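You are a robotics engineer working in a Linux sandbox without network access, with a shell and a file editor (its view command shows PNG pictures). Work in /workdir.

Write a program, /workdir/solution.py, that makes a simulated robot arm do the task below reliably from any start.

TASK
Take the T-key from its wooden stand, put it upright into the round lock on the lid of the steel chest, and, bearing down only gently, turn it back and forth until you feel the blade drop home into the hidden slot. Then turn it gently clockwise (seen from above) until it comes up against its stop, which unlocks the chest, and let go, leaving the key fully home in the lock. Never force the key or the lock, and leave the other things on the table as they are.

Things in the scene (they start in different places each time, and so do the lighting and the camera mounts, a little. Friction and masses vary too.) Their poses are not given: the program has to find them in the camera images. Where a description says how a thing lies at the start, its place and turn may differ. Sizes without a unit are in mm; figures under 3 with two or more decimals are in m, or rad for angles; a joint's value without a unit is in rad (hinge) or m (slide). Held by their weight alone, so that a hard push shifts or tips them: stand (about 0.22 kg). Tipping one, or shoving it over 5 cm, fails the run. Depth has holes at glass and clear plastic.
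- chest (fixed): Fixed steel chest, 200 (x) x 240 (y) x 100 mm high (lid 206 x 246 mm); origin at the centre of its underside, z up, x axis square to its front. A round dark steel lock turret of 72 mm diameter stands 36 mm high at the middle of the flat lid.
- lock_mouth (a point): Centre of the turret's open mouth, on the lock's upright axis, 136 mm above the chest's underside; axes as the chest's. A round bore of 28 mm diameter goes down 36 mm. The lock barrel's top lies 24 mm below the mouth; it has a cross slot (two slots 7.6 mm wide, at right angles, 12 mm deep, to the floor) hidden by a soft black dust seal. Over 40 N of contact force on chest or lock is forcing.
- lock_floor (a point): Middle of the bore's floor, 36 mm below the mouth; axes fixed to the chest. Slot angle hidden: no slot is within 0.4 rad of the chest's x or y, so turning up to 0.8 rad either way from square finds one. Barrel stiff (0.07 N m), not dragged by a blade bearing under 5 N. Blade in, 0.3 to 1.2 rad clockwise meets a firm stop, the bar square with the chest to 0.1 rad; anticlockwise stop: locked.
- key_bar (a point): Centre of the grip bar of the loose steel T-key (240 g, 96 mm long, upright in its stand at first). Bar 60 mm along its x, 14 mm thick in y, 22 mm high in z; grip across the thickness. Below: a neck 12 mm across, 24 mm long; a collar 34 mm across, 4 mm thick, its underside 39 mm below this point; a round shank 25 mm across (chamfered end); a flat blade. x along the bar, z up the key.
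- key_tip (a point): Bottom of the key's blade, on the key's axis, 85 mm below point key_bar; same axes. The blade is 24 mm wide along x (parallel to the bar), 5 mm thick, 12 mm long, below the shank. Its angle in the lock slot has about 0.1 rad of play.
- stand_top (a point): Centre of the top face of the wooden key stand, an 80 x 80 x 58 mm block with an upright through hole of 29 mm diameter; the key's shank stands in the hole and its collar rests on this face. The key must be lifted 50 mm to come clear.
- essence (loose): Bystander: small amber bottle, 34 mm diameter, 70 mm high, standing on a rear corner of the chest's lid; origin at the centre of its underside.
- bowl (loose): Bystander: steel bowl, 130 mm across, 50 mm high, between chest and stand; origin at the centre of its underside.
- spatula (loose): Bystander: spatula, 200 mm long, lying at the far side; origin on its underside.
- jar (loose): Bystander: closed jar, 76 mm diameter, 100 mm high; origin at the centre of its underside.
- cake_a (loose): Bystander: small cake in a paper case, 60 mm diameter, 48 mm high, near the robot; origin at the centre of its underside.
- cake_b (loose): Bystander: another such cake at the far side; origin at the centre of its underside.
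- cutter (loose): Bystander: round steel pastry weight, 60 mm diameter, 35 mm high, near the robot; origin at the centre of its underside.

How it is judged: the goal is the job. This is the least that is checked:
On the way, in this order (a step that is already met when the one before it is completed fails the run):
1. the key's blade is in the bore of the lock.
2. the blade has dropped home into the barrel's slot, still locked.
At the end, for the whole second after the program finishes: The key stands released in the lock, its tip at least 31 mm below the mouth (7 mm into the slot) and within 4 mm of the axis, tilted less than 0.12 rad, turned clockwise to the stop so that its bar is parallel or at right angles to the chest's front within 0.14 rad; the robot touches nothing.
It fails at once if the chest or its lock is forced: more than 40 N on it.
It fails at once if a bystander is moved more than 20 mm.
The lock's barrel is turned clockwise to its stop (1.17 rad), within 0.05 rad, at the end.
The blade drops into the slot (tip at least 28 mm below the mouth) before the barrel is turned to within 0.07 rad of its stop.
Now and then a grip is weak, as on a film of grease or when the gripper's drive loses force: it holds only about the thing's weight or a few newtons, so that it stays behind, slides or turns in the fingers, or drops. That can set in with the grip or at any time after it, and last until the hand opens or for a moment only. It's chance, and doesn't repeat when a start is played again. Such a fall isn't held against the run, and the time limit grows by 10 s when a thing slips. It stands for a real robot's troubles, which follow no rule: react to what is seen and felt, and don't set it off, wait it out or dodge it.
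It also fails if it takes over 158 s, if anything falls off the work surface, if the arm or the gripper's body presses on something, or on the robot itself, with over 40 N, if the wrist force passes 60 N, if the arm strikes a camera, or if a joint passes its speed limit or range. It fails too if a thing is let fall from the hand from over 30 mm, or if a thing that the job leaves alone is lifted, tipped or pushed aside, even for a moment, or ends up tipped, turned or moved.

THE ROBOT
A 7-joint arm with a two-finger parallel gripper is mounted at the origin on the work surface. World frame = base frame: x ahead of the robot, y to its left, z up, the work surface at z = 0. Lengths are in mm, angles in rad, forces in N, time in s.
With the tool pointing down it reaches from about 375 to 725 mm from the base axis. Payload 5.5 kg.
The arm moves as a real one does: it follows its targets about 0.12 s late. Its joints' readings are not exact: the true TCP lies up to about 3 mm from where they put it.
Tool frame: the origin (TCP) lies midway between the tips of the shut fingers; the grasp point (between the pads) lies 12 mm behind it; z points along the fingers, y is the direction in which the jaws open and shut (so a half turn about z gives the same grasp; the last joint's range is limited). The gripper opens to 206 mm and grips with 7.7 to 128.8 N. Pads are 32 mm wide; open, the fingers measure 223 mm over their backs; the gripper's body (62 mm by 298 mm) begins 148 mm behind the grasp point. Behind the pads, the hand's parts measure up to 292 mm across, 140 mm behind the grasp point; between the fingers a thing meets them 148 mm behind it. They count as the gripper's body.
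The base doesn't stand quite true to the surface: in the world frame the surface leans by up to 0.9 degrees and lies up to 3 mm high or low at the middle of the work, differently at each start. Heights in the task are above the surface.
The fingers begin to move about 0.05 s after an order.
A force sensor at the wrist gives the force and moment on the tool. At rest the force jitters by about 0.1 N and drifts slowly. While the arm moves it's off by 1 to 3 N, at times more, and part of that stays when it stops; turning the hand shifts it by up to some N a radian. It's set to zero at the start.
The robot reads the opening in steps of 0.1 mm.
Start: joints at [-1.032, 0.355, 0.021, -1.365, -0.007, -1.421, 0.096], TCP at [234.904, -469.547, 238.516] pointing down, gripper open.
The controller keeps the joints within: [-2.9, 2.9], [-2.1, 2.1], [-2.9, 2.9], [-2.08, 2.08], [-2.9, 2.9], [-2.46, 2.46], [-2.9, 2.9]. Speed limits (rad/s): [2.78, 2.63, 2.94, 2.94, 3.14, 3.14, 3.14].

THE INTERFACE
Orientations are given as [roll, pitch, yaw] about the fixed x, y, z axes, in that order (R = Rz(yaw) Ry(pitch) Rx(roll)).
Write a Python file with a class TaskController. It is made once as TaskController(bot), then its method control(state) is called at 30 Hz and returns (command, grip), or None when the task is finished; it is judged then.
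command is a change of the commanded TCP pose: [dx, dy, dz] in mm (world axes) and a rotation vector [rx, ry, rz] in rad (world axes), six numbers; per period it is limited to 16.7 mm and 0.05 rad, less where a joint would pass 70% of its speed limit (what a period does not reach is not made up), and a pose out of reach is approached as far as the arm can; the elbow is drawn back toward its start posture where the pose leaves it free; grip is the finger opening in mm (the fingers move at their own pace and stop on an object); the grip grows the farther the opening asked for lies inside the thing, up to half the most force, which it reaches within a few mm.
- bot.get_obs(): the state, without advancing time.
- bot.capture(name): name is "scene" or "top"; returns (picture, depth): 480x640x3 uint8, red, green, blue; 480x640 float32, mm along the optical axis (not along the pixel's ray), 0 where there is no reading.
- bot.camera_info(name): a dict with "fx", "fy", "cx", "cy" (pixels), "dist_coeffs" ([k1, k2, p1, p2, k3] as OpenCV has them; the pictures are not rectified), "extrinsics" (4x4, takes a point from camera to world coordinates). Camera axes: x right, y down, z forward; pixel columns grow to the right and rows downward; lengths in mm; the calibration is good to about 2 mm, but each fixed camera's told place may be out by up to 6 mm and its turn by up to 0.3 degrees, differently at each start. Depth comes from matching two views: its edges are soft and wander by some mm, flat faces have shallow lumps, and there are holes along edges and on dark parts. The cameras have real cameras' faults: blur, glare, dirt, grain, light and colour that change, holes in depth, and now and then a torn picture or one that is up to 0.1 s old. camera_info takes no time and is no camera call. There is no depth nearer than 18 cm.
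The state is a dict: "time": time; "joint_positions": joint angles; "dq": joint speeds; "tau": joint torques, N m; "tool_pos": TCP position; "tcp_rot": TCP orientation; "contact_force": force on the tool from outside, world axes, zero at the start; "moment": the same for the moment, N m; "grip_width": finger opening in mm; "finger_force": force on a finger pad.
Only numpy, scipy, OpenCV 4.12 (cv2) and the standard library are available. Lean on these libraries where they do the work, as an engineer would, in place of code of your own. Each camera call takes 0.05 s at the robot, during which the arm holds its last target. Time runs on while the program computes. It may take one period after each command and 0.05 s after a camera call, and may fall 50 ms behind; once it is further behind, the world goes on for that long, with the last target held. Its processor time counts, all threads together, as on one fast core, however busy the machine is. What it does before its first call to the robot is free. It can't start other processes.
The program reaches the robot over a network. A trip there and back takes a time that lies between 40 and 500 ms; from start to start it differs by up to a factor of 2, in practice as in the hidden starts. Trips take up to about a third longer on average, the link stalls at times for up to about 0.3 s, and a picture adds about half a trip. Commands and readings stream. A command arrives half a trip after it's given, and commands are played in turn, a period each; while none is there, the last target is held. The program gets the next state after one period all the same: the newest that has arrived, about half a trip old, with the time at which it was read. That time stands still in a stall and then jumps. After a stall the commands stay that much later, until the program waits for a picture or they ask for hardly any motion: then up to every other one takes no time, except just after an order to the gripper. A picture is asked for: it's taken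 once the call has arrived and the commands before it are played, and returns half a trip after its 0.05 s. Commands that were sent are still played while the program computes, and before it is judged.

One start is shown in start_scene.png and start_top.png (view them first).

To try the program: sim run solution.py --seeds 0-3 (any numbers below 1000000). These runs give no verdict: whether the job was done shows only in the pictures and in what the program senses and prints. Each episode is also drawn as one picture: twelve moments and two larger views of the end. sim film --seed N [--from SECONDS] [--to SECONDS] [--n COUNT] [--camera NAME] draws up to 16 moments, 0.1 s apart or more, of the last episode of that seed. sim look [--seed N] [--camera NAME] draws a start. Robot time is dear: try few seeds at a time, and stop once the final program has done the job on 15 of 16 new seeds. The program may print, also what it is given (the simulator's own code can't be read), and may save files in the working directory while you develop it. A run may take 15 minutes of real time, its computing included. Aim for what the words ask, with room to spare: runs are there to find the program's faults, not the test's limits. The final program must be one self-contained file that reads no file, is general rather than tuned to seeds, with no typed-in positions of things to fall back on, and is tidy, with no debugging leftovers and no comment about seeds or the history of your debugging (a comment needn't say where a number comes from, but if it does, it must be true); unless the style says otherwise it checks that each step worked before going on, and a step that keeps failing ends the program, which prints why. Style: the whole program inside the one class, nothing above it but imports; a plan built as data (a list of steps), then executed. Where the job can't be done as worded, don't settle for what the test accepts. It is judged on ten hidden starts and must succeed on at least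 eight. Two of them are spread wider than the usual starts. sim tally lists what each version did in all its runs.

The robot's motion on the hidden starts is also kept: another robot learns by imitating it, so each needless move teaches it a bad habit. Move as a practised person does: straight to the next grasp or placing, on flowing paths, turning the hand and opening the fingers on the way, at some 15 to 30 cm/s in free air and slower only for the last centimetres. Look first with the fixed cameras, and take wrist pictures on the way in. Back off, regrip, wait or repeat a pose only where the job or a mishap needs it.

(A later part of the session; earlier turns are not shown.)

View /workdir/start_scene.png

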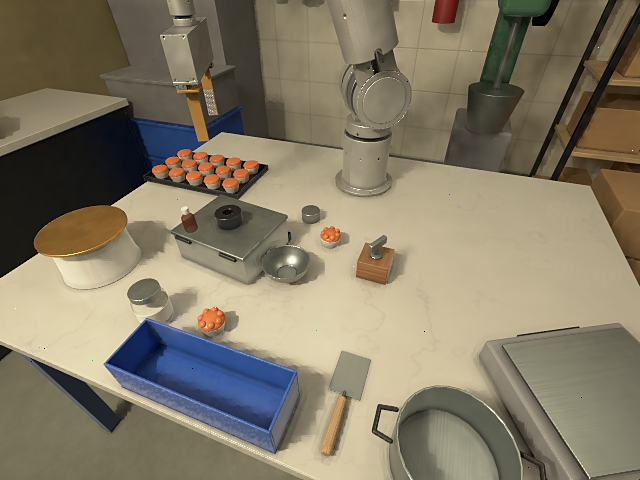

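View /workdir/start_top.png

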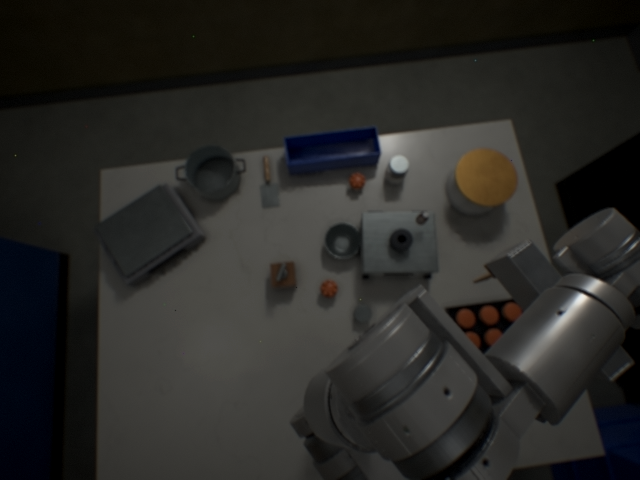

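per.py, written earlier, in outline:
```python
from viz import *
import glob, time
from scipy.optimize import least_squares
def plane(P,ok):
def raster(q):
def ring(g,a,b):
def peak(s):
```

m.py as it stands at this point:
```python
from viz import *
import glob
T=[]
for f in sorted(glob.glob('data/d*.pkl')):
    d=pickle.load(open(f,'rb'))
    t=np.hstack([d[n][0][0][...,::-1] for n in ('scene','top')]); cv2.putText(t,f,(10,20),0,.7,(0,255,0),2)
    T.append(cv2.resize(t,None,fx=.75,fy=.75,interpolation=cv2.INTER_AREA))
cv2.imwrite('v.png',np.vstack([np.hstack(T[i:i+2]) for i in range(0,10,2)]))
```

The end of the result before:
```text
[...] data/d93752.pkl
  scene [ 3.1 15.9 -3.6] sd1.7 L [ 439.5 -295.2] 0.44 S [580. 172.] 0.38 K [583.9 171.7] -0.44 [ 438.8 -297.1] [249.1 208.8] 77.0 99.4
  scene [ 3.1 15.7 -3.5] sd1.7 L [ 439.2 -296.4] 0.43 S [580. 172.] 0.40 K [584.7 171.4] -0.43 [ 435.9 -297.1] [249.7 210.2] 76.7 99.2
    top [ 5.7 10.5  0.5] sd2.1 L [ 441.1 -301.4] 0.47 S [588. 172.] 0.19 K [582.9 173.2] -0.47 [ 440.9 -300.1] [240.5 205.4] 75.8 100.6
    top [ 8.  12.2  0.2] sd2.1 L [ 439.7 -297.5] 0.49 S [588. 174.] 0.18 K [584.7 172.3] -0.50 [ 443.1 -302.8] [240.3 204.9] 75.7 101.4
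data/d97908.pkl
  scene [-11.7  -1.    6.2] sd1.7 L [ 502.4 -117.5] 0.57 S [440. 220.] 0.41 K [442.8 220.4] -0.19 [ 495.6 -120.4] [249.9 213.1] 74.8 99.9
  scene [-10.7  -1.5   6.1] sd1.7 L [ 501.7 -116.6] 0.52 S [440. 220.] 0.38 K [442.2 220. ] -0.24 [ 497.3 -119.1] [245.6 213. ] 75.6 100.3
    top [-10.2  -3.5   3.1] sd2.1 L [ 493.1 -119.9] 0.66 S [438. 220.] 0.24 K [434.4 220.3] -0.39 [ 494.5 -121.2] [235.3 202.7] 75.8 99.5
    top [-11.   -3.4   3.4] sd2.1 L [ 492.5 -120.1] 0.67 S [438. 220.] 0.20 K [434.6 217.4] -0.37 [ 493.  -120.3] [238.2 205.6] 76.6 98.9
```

```bash
cd /workdir; cat > m.py <<'E'
from per import *
R=[[],[],[],[]]
for f in sorted(glob.glob('data/d*.pkl')):
    d=pickle.load(open(f,'rb'))
    for j,n in enumerate(('scene','top')):
        im,de=d[n][0]; r=detect(d[n+'_info'],de)
        for i,p in enumerate(([*r['L'],120],[*r['S'],65])):
            c=proj(d[n+'_info'],p)[0].astype(int); w=30 if j==0 else 20
            a=im[c[1]-w:c[1]+w,c[0]-w:c[0]+w,::-1]; a=(255*(a/a.max())**.7).astype(np.uint8)
            R[2*j+i].append(cv2.resize(a,(360,360),interpolation=cv2.INTER_CUBIC))
cv2.imwrite('v.png',np.vstack([np.hstack(r[k:k+5]) for r in R[:2] for k in (0,5)]+[np.hstack(R[2][:5])]))
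E
python3 m.py
```

View /workdir/v.png

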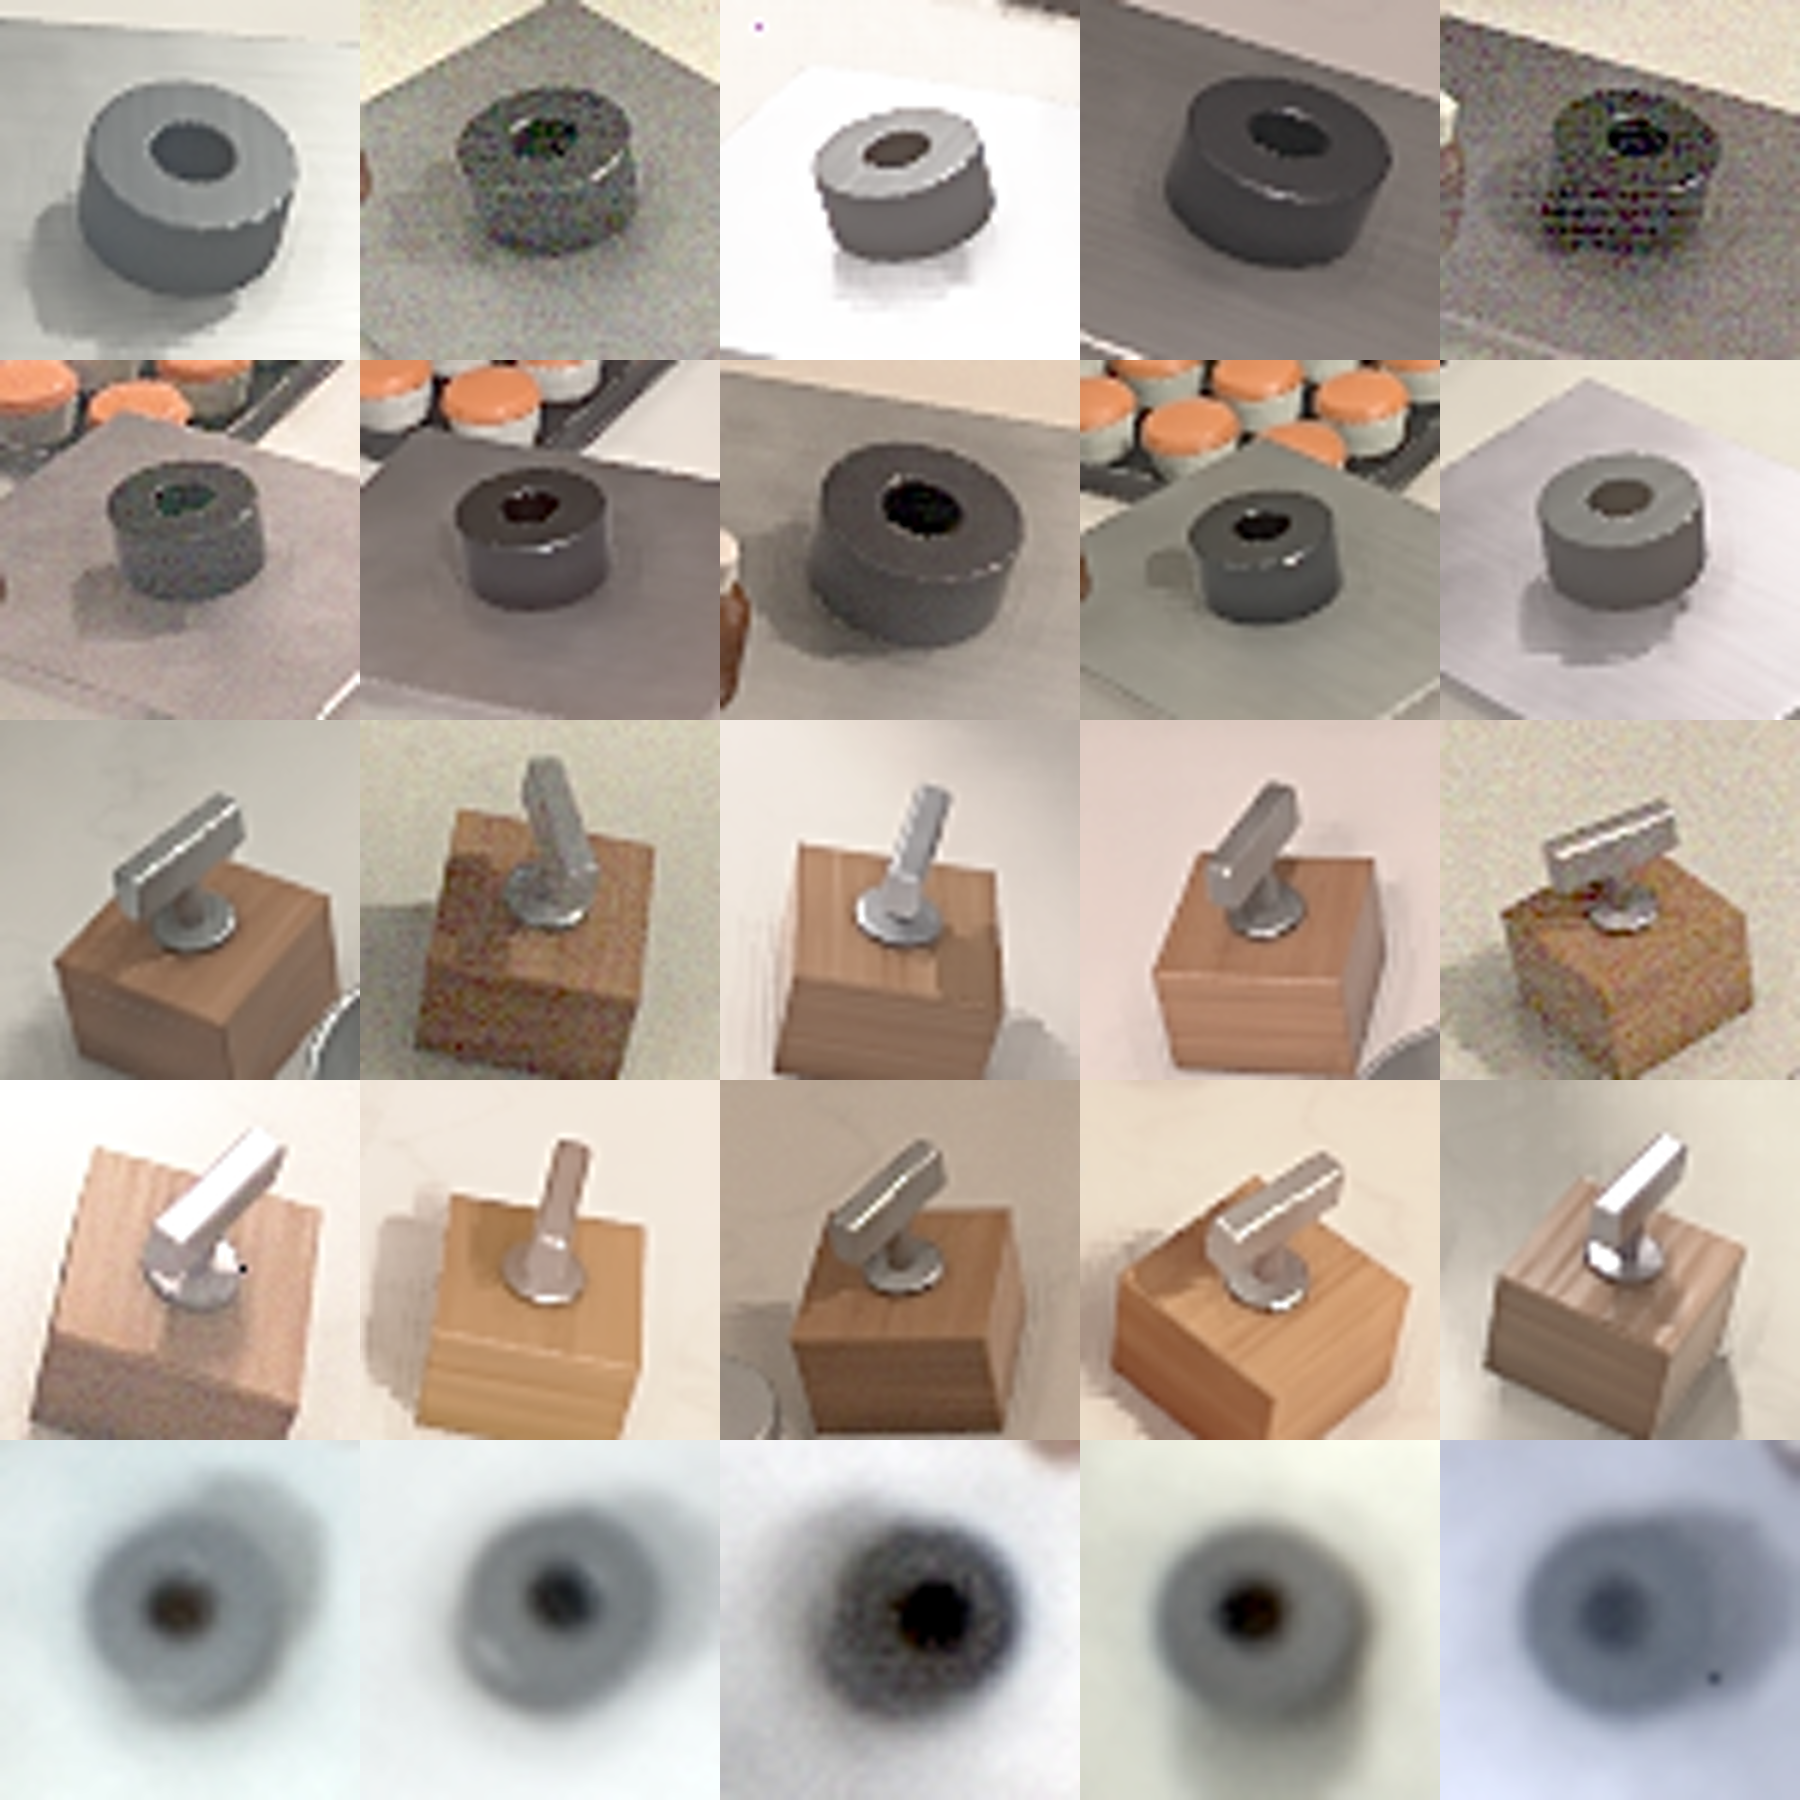

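```bash
cd /workdir; cat > edge.py <<'E'
from per import *
from scipy.spatial.transform import Rotation as Rot
from scipy.optimize import minimize
from scipy.ndimage import map_coordinates
def level(info,c):
    n=np.array([-c[0],-c[1],1]); n/=np.linalg.norm(n); R=Rot.from_rotvec(np.cross([0,0,1],n)).as_matrix(); o=np.array([520,0,c[2]])
    E=np.eye(4); E[:3,:3]=R.T@info['extrinsics'][:3,:3]; E[:3,3]=R.T@(info['extrinsics'][:3,3]-o)+[520,0,0]
    return dict(info,extrinsics=E)
def prj(info,P):
    E=info['extrinsics']; p=(P-E[:3,3])@E[:3,:3]; x=p[...,:2]/p[...,2:]; r=(x*x).sum(-1,keepdims=True); k=info['dist_coeffs']
    return x*(1+r*(k[0]+r*k[1]))*[info['fx'],info['fy']]+[info['cx'],info['cy']]
def arc(r,z,a0,a1,step=2.5):
    a=np.linspace(a0,a1,int(r*abs(a1-a0)/step)+1); return np.c_[r*np.cos(a),r*np.sin(a),z+0*a],np.c_[-np.sin(a),np.cos(a),0*a]
def seg(a,b,step=2.5):
    a=np.array(a,float);b=np.array(b,float);L=np.linalg.norm(b-a); s=np.linspace(.1,.9,int(L/step)+1)[:,None]; return a+s*(b-a),np.tile((b-a)/L,(len(s),1))
def sides(r,z0,z1,az): return [seg([r*np.cos(a),r*np.sin(a),z0],[r*np.cos(a),r*np.sin(a),z1]) for a in (az-np.pi/2,az+np.pi/2)]
def box(h,z,yaw,eye):
    R=Rot.from_euler('z',yaw).as_matrix(); e=R.T@(eye-[0,0,z]); out=[]; h=np.array(h,float)
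    for k in range(3):
        i,j=(k+1)%3,(k+2)%3
        for si in (-1,1):
            for sj in (-1,1):
                if (si*e[i]>h[i])!=(sj*e[j]>h[j]):
                    a=np.zeros(3);a[i]=si*h[i];a[j]=sj*h[j];b=a.copy();a[k]=-h[k];b[k]=h[k]; out.append(seg(R@a+[0,0,z],R@b+[0,0,z]))
    return out
def cat(l): return np.vstack([x[0] for x in l]),np.vstack([x[1] for x in l])
def grads(im,s=.8):
    a=cv2.GaussianBlur(np.sqrt(im.astype(np.float32)+8),(0,0),s); return cv2.Sobel(a,-1,1,0,ksize=1),cv2.Sobel(a,-1,0,1,ksize=1)
def score(g,info,model,offs):
    P,T=model; c=offs.mean(0); t=prj(info,P+c+T)-prj(info,P+c); t/=np.linalg.norm(t,axis=1,keepdims=True)
    uv=prj(info,P[None]+offs[:,None]).astype(np.float32)
    gx,gy=[cv2.remap(a,uv,None,cv2.INTER_CUBIC) for a in g]
    e=np.linalg.norm(gx*t[:,1,None]-gy*t[:,0,None],axis=-1); return np.sqrt(e+.3).mean(1)
def slide(g,info,model,c,span):
    for sp,st in ((span,1.5),(1.5,.3)):
        a=np.arange(-sp,sp+.01,st); o=c+np.stack(np.meshgrid(a,a,[0]),-1).reshape(-1,3); s=score(g,info,model,o); c=o[s.argmax()]
    return c,s.max()
def turret(eye):
    az=np.arctan2(eye[1],eye[0]); return cat([arc(36,136,az+np.pi/2,az+1.5*np.pi),arc(14,136,0,2*np.pi,1.5),arc(36,100,az-np.pi/2,az+np.pi/2)]+sides(36,100,136,az))
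def keytop(eye,yaw):
    az=np.arctan2(eye[1],eye[0]); return cat(box([30,7,11],97,yaw,eye)+[arc(17,58,az-1.5,az+1.5)])
def draw(im,info,model,c,w=30):
    uv=prj(info,model[0]+c); m=uv.mean(0).astype(int); a=im[m[1]-w:m[1]+w,m[0]-w:m[0]+w,::-1]; k=360/(2*w); a=cv2.resize((255*(a/a.max())**.7).astype(np.uint8),(360,360),interpolation=cv2.INTER_CUBIC)
    for p in (uv-m+w+.5)*k: cv2.circle(a,tuple(p.astype(int)),1,(0,255,0),-1)
    return a
if __name__=='__main__':
  np.set_printoptions(precision=1,suppress=True); A=[];B=[]
  for f in sorted(glob.glob('data/d*.pkl')):
    d=pickle.load(open(f,'rb')); print(f)
    for n in ('scene','top'):
      for i,(im,de) in enumerate(d[n][:2]):
        r=detect(d[n+'_info'],de); I=level(d[n+'_info'],r['c']); eye=I['extrinsics'][:3,3]; g=grads(im); t0=time.time()
        L0=np.r_[r['L'],0]; m=turret(eye-L0); L,s=slide(g,I,m,L0,12)
        K0=np.r_[r['K'],0]; best=max(((*slide(g,I,keytop(eye-K0,y),K0,7.5),y) for y in r['ky']+np.arange(-.2,.21,.05)),key=lambda x:x[1])
        print('  %5s'%n,L[:2],(L-L0)[:2],'%.2f'%s,best[0][:2],(best[0]-K0)[:2],'%.2f yaw %.2f'%best[1:],'  L-K',(L-best[0])[:2],'%.2f'%(time.time()-t0))
        if n=='scene' and i==0: A.append(draw(im,I,m,L)); B.append(draw(im,I,keytop(eye-K0,best[2]),best[0]))
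  cv2.imwrite('v.png',np.vstack([np.hstack(r[k:k+5]) for r in (A,B) for k in (0,5)]))
E
python3 edge.py
```

View /workdir/v.png

```text
data/d00.pkl
  scene [593.7 186.6] [-5.7 -0.6] 2.21 [ 615.4 -129.1] [-4.2 -0.9] 1.62 yaw -0.20   L-K [-21.7 315.7] 0.06
  scene [593.8 186.8] [-5.7 -1.2] 2.22 [ 615.3 -129.2] [-5.1 -0.3] 1.62 yaw -0.20   L-K [-21.5 316. ] 0.04
    top [586.2 195.5] [4.2 0.6] 1.43 [ 611.7 -122.7] [8.1 0.3] 1.30 yaw -0.36   L-K [-25.5 318.3] 0.04
    top [586.1 195.6] [2.4 0.9] 1.43 [ 611.6 -122.6] [6.  1.8] 1.30 yaw -0.36   L-K [-25.4 318.3] 0.04
data/d01.pkl
  scene [ 575.  -194.8] [-5.7 -0.3] 1.71 [553.4 186.7] [-6.6  0.6] 1.51 yaw 0.50   L-K [  21.6 -381.5] 0.04
  scene [ 574.9 -194.8] [-4.8 -2.1] 1.76 [553.2 186.8] [-7.2  1.2] 1.56 yaw 0.48   L-K [  21.7 -381.7] 0.04
    top [ 581.1 -192.6] [ 3.  -1.5] 1.64 [560.4 197.6] [-2.7  9. ] 0.92 yaw 0.75   L-K [  20.8 -390.2] 0.04
    top [ 581.6 -192.5] [ 5.1 -3.9] 1.65 [564.4 192. ] [1.5 5.7] 0.91 yaw 0.41   L-K [  17.2 -384.5] 0.04
data/d12652.pkl
  scene [ 580.9 -324.9] [-4.8 -5.4] 2.71 [482.6 253.5] [-9.   0.9] 1.71 yaw -0.03   L-K [  98.3 -578.4] 0.04
  scene [ 580.8 -325.2] [-4.5 -4.2] 2.68 [487.8 253.7] [-6.3  1.2] 1.70 yaw -0.01   L-K [  93.  -578.8] 0.04
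    top [ 576.  -328.2] [-0.6 -3.6] 1.44 [484.6 249.5] [ 2.1 -0.6] 1.14 yaw -0.02   L-K [  91.4 -577.7] 0.04
    top [ 576.5 -328.2] [1.8 0.6] 1.47 [484.4 250. ] [0.3 2.7] 1.15 yaw 0.00   L-K [  92.1 -578.3] 0.04
data/d66019.pkl
  scene [432.3 321.5] [-2.7  3.3] 1.68 [ 551.7 -168.1] [-3.  -1.5] 1.68 yaw 0.08   L-K [-119.4  489.6] 0.04
  scene [432.4 321.4] [-6.3  3.6] 1.66 [ 552.2 -168. ] [-2.4 -1.8] 1.65 yaw 0.07   L-K [-119.8  489.4] 0.04
    top [430.  316.3] [ 2.1 -0.3] 1.71 [ 557.3 -172.1] [4.2 0.6] 1.37 yaw -0.03   L-K [-127.3  488.4] 0.04
    top [429.8 316.4] [0.6 1.5] 1.71 [ 556.8 -172. ] [ 3.  -0.6] 1.38 yaw -0.02   L-K [-127.1  488.4] 0.04
data/d82654.pkl
  scene [405.  133.8] [-4.5  0.9] 1.81 [ 527.8 -220. ] [-3.3  0.9] 1.84 yaw -0.48   L-K [-122.8  353.9] 0.04
  scene [404.8 134.6] [-3.9  1.5] 1.80 [ 527.4 -220.2] [-3.3  0.6] 1.80 yaw -0.52   L-K [-122.6  354.8] 0.04
    top [399.4 135.2] [2.4 2.7] 1.41 [ 522.4 -218.3] [0.3 2.4] 1.29 yaw -0.75   L-K [-123.   353.5] 0.04
    top [399.5 134.9] [2.1 1.8] 1.43 [ 523.7 -219.1] [5.4 0. ] 1.31 yaw -0.74   L-K [-124.2  354. ] 0.04
data/d84735.pkl
  scene [ 430.9 -262.2] [-8.4 -3. ] 1.96 [663.3 279.7] [-2.7  1.2] 1.67 yaw -0.39   L-K [-232.5 -542. ] 0.04
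  scene [ 430.8 -262.3] [-7.2 -3. ] 1.93 [663.5 279.6] [-3.   1.8] 1.69 yaw -0.40   L-K [-232.7 -542. ] 0.04
    top [ 422.9 -267.6] [-0.6 -2.7] 1.70 [657.1 289.8] [6. 9.] 1.18 yaw -0.43   L-K [-234.2 -557.4] 0.05
    top [ 422.9 -267.6] [ 0.3 -0.9] 1.72 [657.8 289. ] [4.5 9. ] 1.17 yaw -0.44   L-K [-234.9 -556.5] 0.04
data/d85053.pkl
  scene [ 453.5 -252.5] [ -6.  -12.9] 1.76 [514.9 207. ] [-7.8  0. ] 1.83 yaw 0.07   L-K [ -61.4 -459.6] 0.04
  scene [ 453.1 -252.7] [-6.6 -5.4] 1.77 [515.7 206.9] [-6.   0.3] 1.83 yaw 0.03   L-K [ -62.6 -459.7] 0.04
    top [ 447.9 -259.2] [ 3.  -5.1] 1.51 [520.  205.2] [5.1 3.3] 1.36 yaw 0.08   L-K [ -72.1 -464.4] 0.04
    top [ 447.8 -259.2] [ 3.  -2.4] 1.52 [520.2 205.5] [6.6 3.9] 1.36 yaw 0.09   L-K [ -72.4 -464.7] 0.04
data/d89984.pkl
  scene [546.1 243.1] [-5.4  1.2] 1.98 [ 621.6 -186.6] [-3.  -2.1] 1.58 yaw -0.07   L-K [-75.5 429.7] 0.04
  scene [546.3 243. ] [-5.7  0.3] 1.99 [ 622.  -186.6] [-3.3 -2.4] 1.58 yaw -0.08   L-K [-75.7 429.6] 0.04
    top [552.8 241. ] [0.6 1.2] 1.71 [ 630.8 -190.2] [6.9 0.3] 1.41 yaw -0.20   L-K [-77.9 431.3] 0.04
    top [553.1 241.7] [0.3 1.5] 1.70 [ 629.5 -189. ] [3.9 2.1] 1.42 yaw -0.05   L-K [-76.4 430.6] 0.04
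data/d93752.pkl
  scene [ 435.9 -295.5] [-3.6 -0.3] 2.10 [579.7 172.3] [-4.2  0.6] 1.69 yaw -0.54   L-K [-143.8 -467.8] 0.04
  scene [ 435.9 -295.5] [-3.3  0.9] 2.12 [579.9 172.3] [-4.8  0.9] 1.70 yaw -0.58   L-K [-144.  -467.7] 0.04
    top [ 442.  -301.7] [ 0.9 -0.3] 1.52 [589.2 172. ] [ 6.3 -1.2] 1.17 yaw -0.42   L-K [-147.2 -473.7] 0.04
    top [ 442.4 -301.1] [ 2.7 -3.6] 1.52 [591.3 171.4] [ 6.6 -0.9] 1.17 yaw -0.45   L-K [-148.8 -472.5] 0.04
data/d97908.pkl
  scene [ 494.9 -121.1] [-7.5 -3.6] 2.29 [434.1 220.7] [-8.7  0.3] 1.87 yaw -0.24   L-K [  60.8 -341.8] 0.04
  scene [ 495.1 -121.1] [-6.6 -4.5] 2.31 [433.8 220.6] [-8.4  0.6] 1.88 yaw -0.24   L-K [  61.3 -341.7] 0.04
    top [ 492.2 -120.8] [-0.9 -0.9] 1.66 [440.7 215.5] [ 6.3 -4.8] 1.16 yaw -0.19   L-K [  51.5 -336.3] 0.04
    top [ 492.2 -120.7] [-0.3 -0.6] 1.63 [440.3 215.3] [ 5.7 -2.1] 1.13 yaw -0.22   L-K [  51.9 -336. ] 0.04
```

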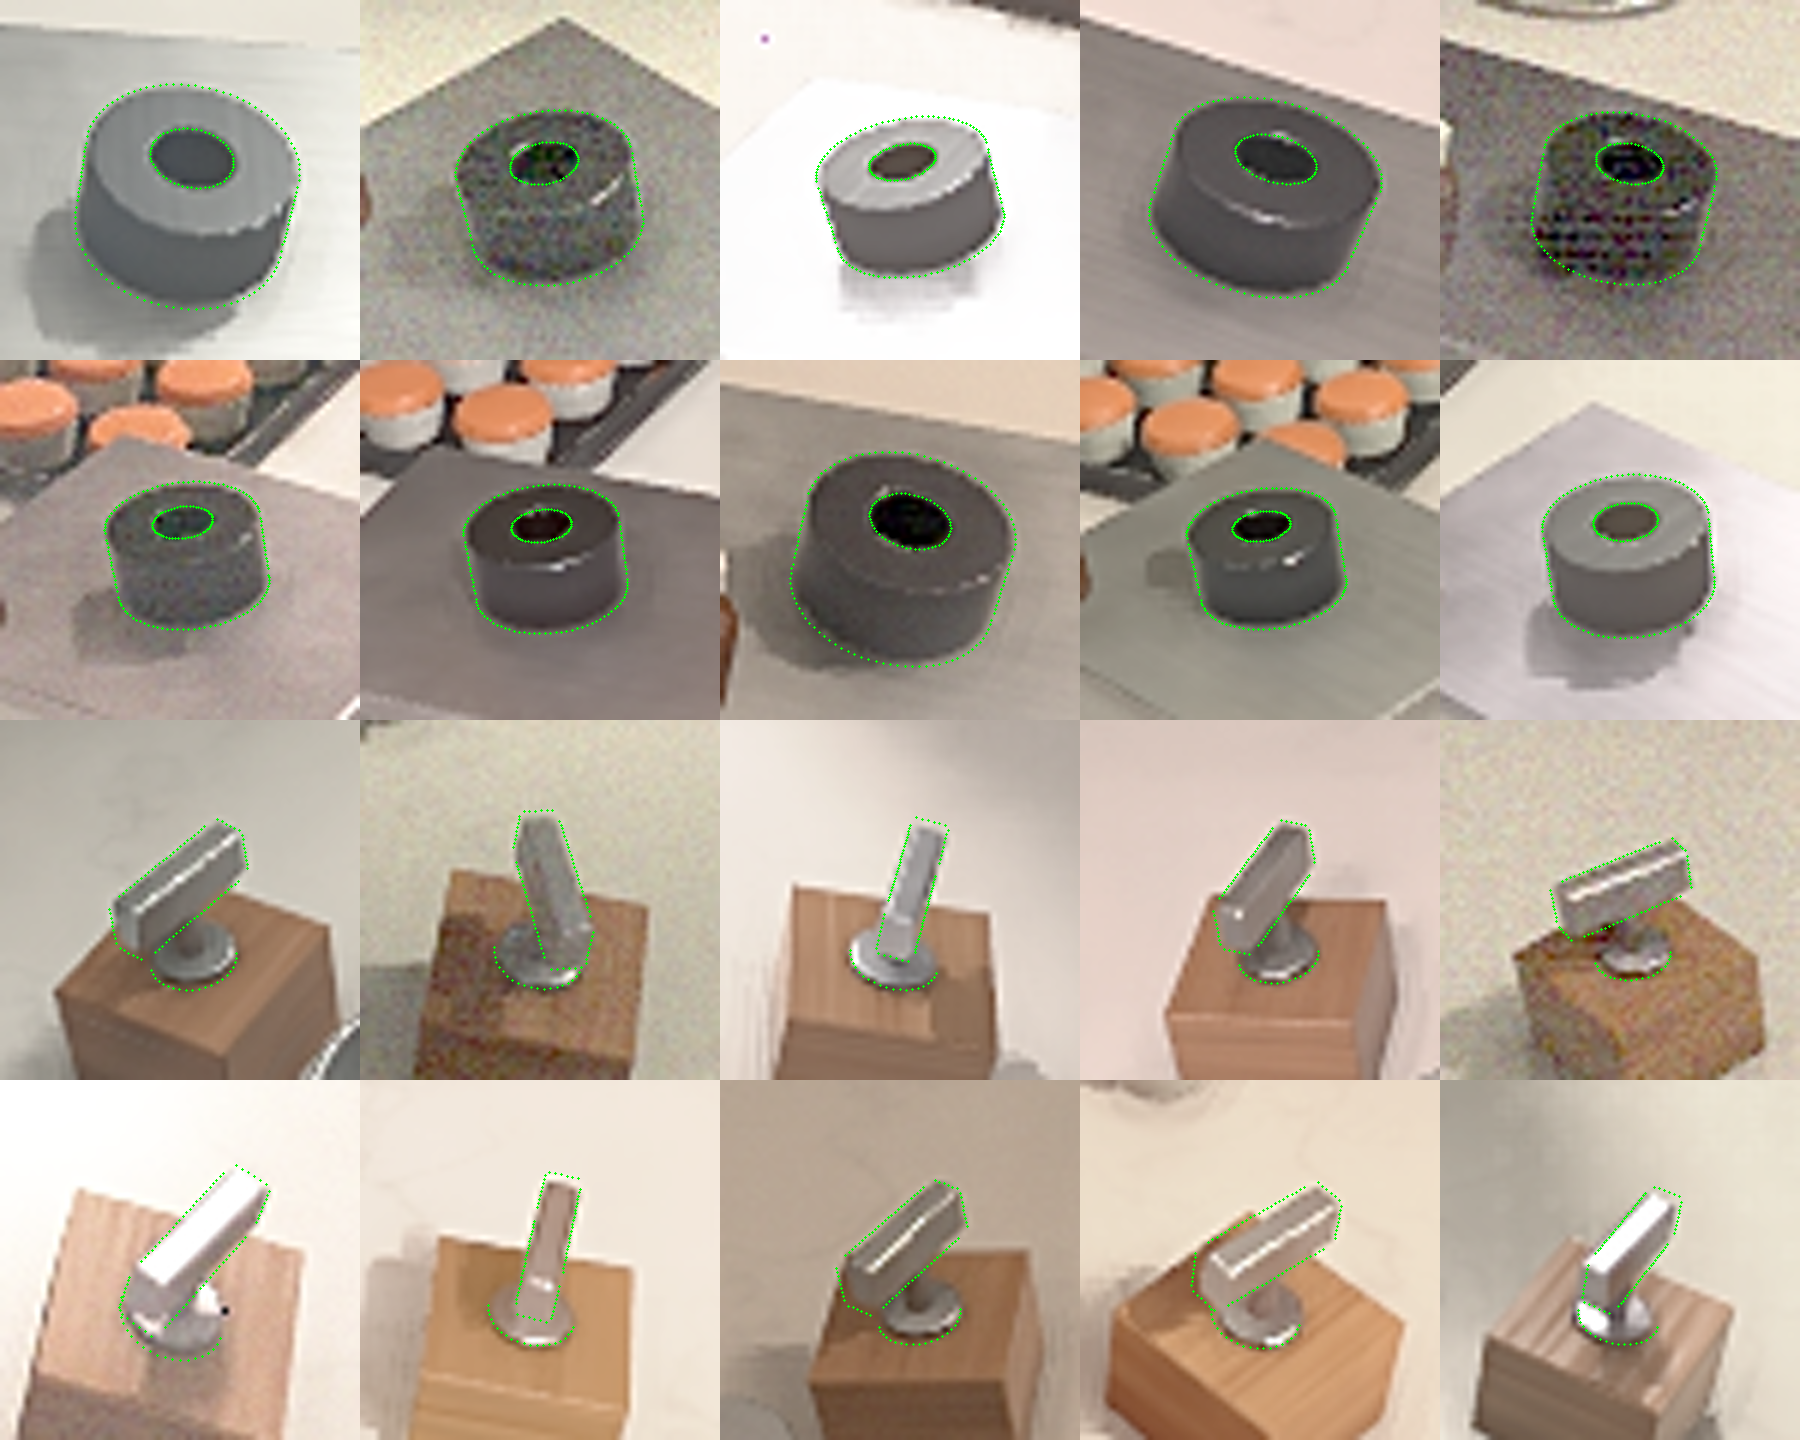

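```bash
cd /workdir; mkdir -p logs; cat > exp1.py <<'E'
import sys; sys.path.insert(0,'/workdir')
from edge import *
class TaskController:
    def __init__(s,bot):
        s.bot=bot; s.log=[]; s.pics=[]; s.g=s.run(); s.grip=206.; s.tag=''
        s.st=bot.get_obs(); s.p=s.st['tool_pos'].copy(); s.R=Rot.from_euler('xyz',s.st['tcp_rot']); s.yaw=s.st['tcp_rot'][2]
        s.id=int(abs(bot.camera_info('scene')['extrinsics'][0,3])*1000)%100000; s.T=Rot.identity(); s.o=np.array([520.,0,0]); s.x=np.r_[s.p,s.yaw]
    def cap(s,n):
        im,de=s.bot.capture(n); s.pics.append((s.tag,n,im,de,s.x.copy(),s.bot.get_obs())); return im,de
    def control(s,st):
        s.st=st
        try: next(s.g)
        except StopIteration:
            pickle.dump(dict(log=s.log,pics=s.pics,I=s.I,L=s.L,K=s.K),open('/workdir/logs/e%05d.pkl'%s.id,'wb')); print(s.id); return None
        p=s.T.apply(s.x[:3]-[520,0,0])+s.o; R=s.T*Rot.from_euler('xyz',[np.pi,0,s.x[3]])
        c=np.r_[p-s.p,(R*s.R.inv()).as_rotvec()]; s.p=p; s.R=R
        s.log.append((s.tag,s.x.copy(),p,s.grip,st)); return c,s.grip
    def move(s,x,v=200):
        x=np.array(x,float); a=s.x.copy(); n=int(30*max(.3,np.linalg.norm((x-a)[:3])/v*1.5,abs(x[3]-a[3])*1.5))
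        for i in range(1,n+1):
            u=i/n; s.x=a+(x-a)*u*u*(3-2*u); yield
    def wait(s,t):
        for _ in range(int(t*30)): yield
    def F(s): return s.st['contact_force']
    def run(s):
        s.I={};Ls={}
        for n in ('top','scene'):
            im,de=s.cap(n); info=s.bot.camera_info(n); r=detect(info,de); I=s.I[n]=level(info,r['c']); eye=I['extrinsics'][:3,3]; g=grads(im)
            L0=np.r_[r['L'],0]; Ls[n]=slide(g,I,turret(eye-L0),L0,12)[0]; Ls[n+'c']=r['c']
        K0=np.r_[r['K'],0]; K,_,ky=max(((*slide(g,I,keytop(eye-K0,y),K0,7.5),y) for y in r['ky']+np.arange(-.2,.21,.05)),key=lambda x:x[1])
        c=(Ls['topc']+Ls['scenec'])/2; nn=np.array([-c[0],-c[1],1]); s.T=Rot.from_rotvec(np.cross([0,0,1],nn)); s.o=np.array([520,0,c[2]*.3]); s.x[:3]=s.T.inv().apply(s.p-s.o)+[520,0,0]
        off=(Ls['top']-Ls['scene'])/2; s.L=Ls['scene']; s.K=K; K=K+off; L=s.L+off; cy=(np.radians(r['r'][2])+np.pi/4)%(np.pi/2)-np.pi/4
        print(K,L,ky,cy,off)
        s.tag='go'; s.grip=45
        yield from s.move([*K[:2],220,ky]); yield from s.move([*K[:2],84,ky]); yield from s.wait(.5); s.cap('scene'); s.cap('top')
        s.tag='close'
        for w in np.arange(36,8,-.4): s.grip=w; yield
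        s.grip=0; yield from s.wait(1); s.cap('scene')
        s.tag='lift'; yield from s.move([*K[:2],260,ky]); 
        s.tag='carry'; yield from s.move([*L[:2],250,cy+np.pi/2*(1 if cy<.3 else -1)*0]); yield from s.move([*L[:2],136+72+10,s.x[3]]); s.tag='hover'; yield from s.wait(1); s.cap('scene'); s.cap('top')
        yield from s.move([*L[:2],136+72+10,s.x[3]+np.pi/2]); yield from s.wait(1); s.cap('scene')
        yield from s.wait(.5); F0=s.F().copy(); s.tag='down'
        while np.linalg.norm(s.F()-F0)<5 and s.x[2]>136+72-40:
            s.x[2]-=.1; yield
        s.tag='hold'; yield from s.wait(1.5); s.cap('scene'); print(s.x,s.F()-F0)
        s.tag='up'
        for i in range(45): s.x[2]+=.1; yield
E
sim run exp1.py --seeds 0-1; ls pics logs
```

```text
seed 0: ran (35.01 s, 0.22 s of it while the program computed)
  peaks (forces smoothed over 0.04 s; joint_speed as a share of its limit): {'wrist_N': 35.49, 'joint_speed': 0.3}
  printed:
    [556.79121791 187.69725425   0.        ] [ 578.10622836 -193.6569925     0.        ] 0.4779710355279836 -0.29350964689872283 [3.48208656 1.13628979 0.        ]
    [ 578.10622836 -193.6569925   206.3           1.27728668] [-1.94860555  1.49929484 34.4235144 ]
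    76322
seed 1: ran (31.73 s, 0.19 s of it while the program computed)
  peaks (forces smoothed over 0.04 s; joint_speed as a share of its limit): {'wrist_N': 32.79, 'joint_speed': 0.31}
  printed:
    [ 611.48422383 -124.56301693    0.        ] [590.0473999  191.18338351   0.        ] -0.20155946990782436 0.26799118739931327 [-3.88015024  4.50678586  0.        ]
    [590.0473999  191.18338351 205.           1.83878751] [-0.48815198  0.73019156 30.58375663]
    86559
seed 0 drawn, picture: /workdir/pics/film_12_0.png
seed 1 drawn, picture: /workdir/pics/film_12_1.png
2 run
logs:
e76322.pkl
e86559.pkl

pics:
film_12_0.png
film_12_1.png
```

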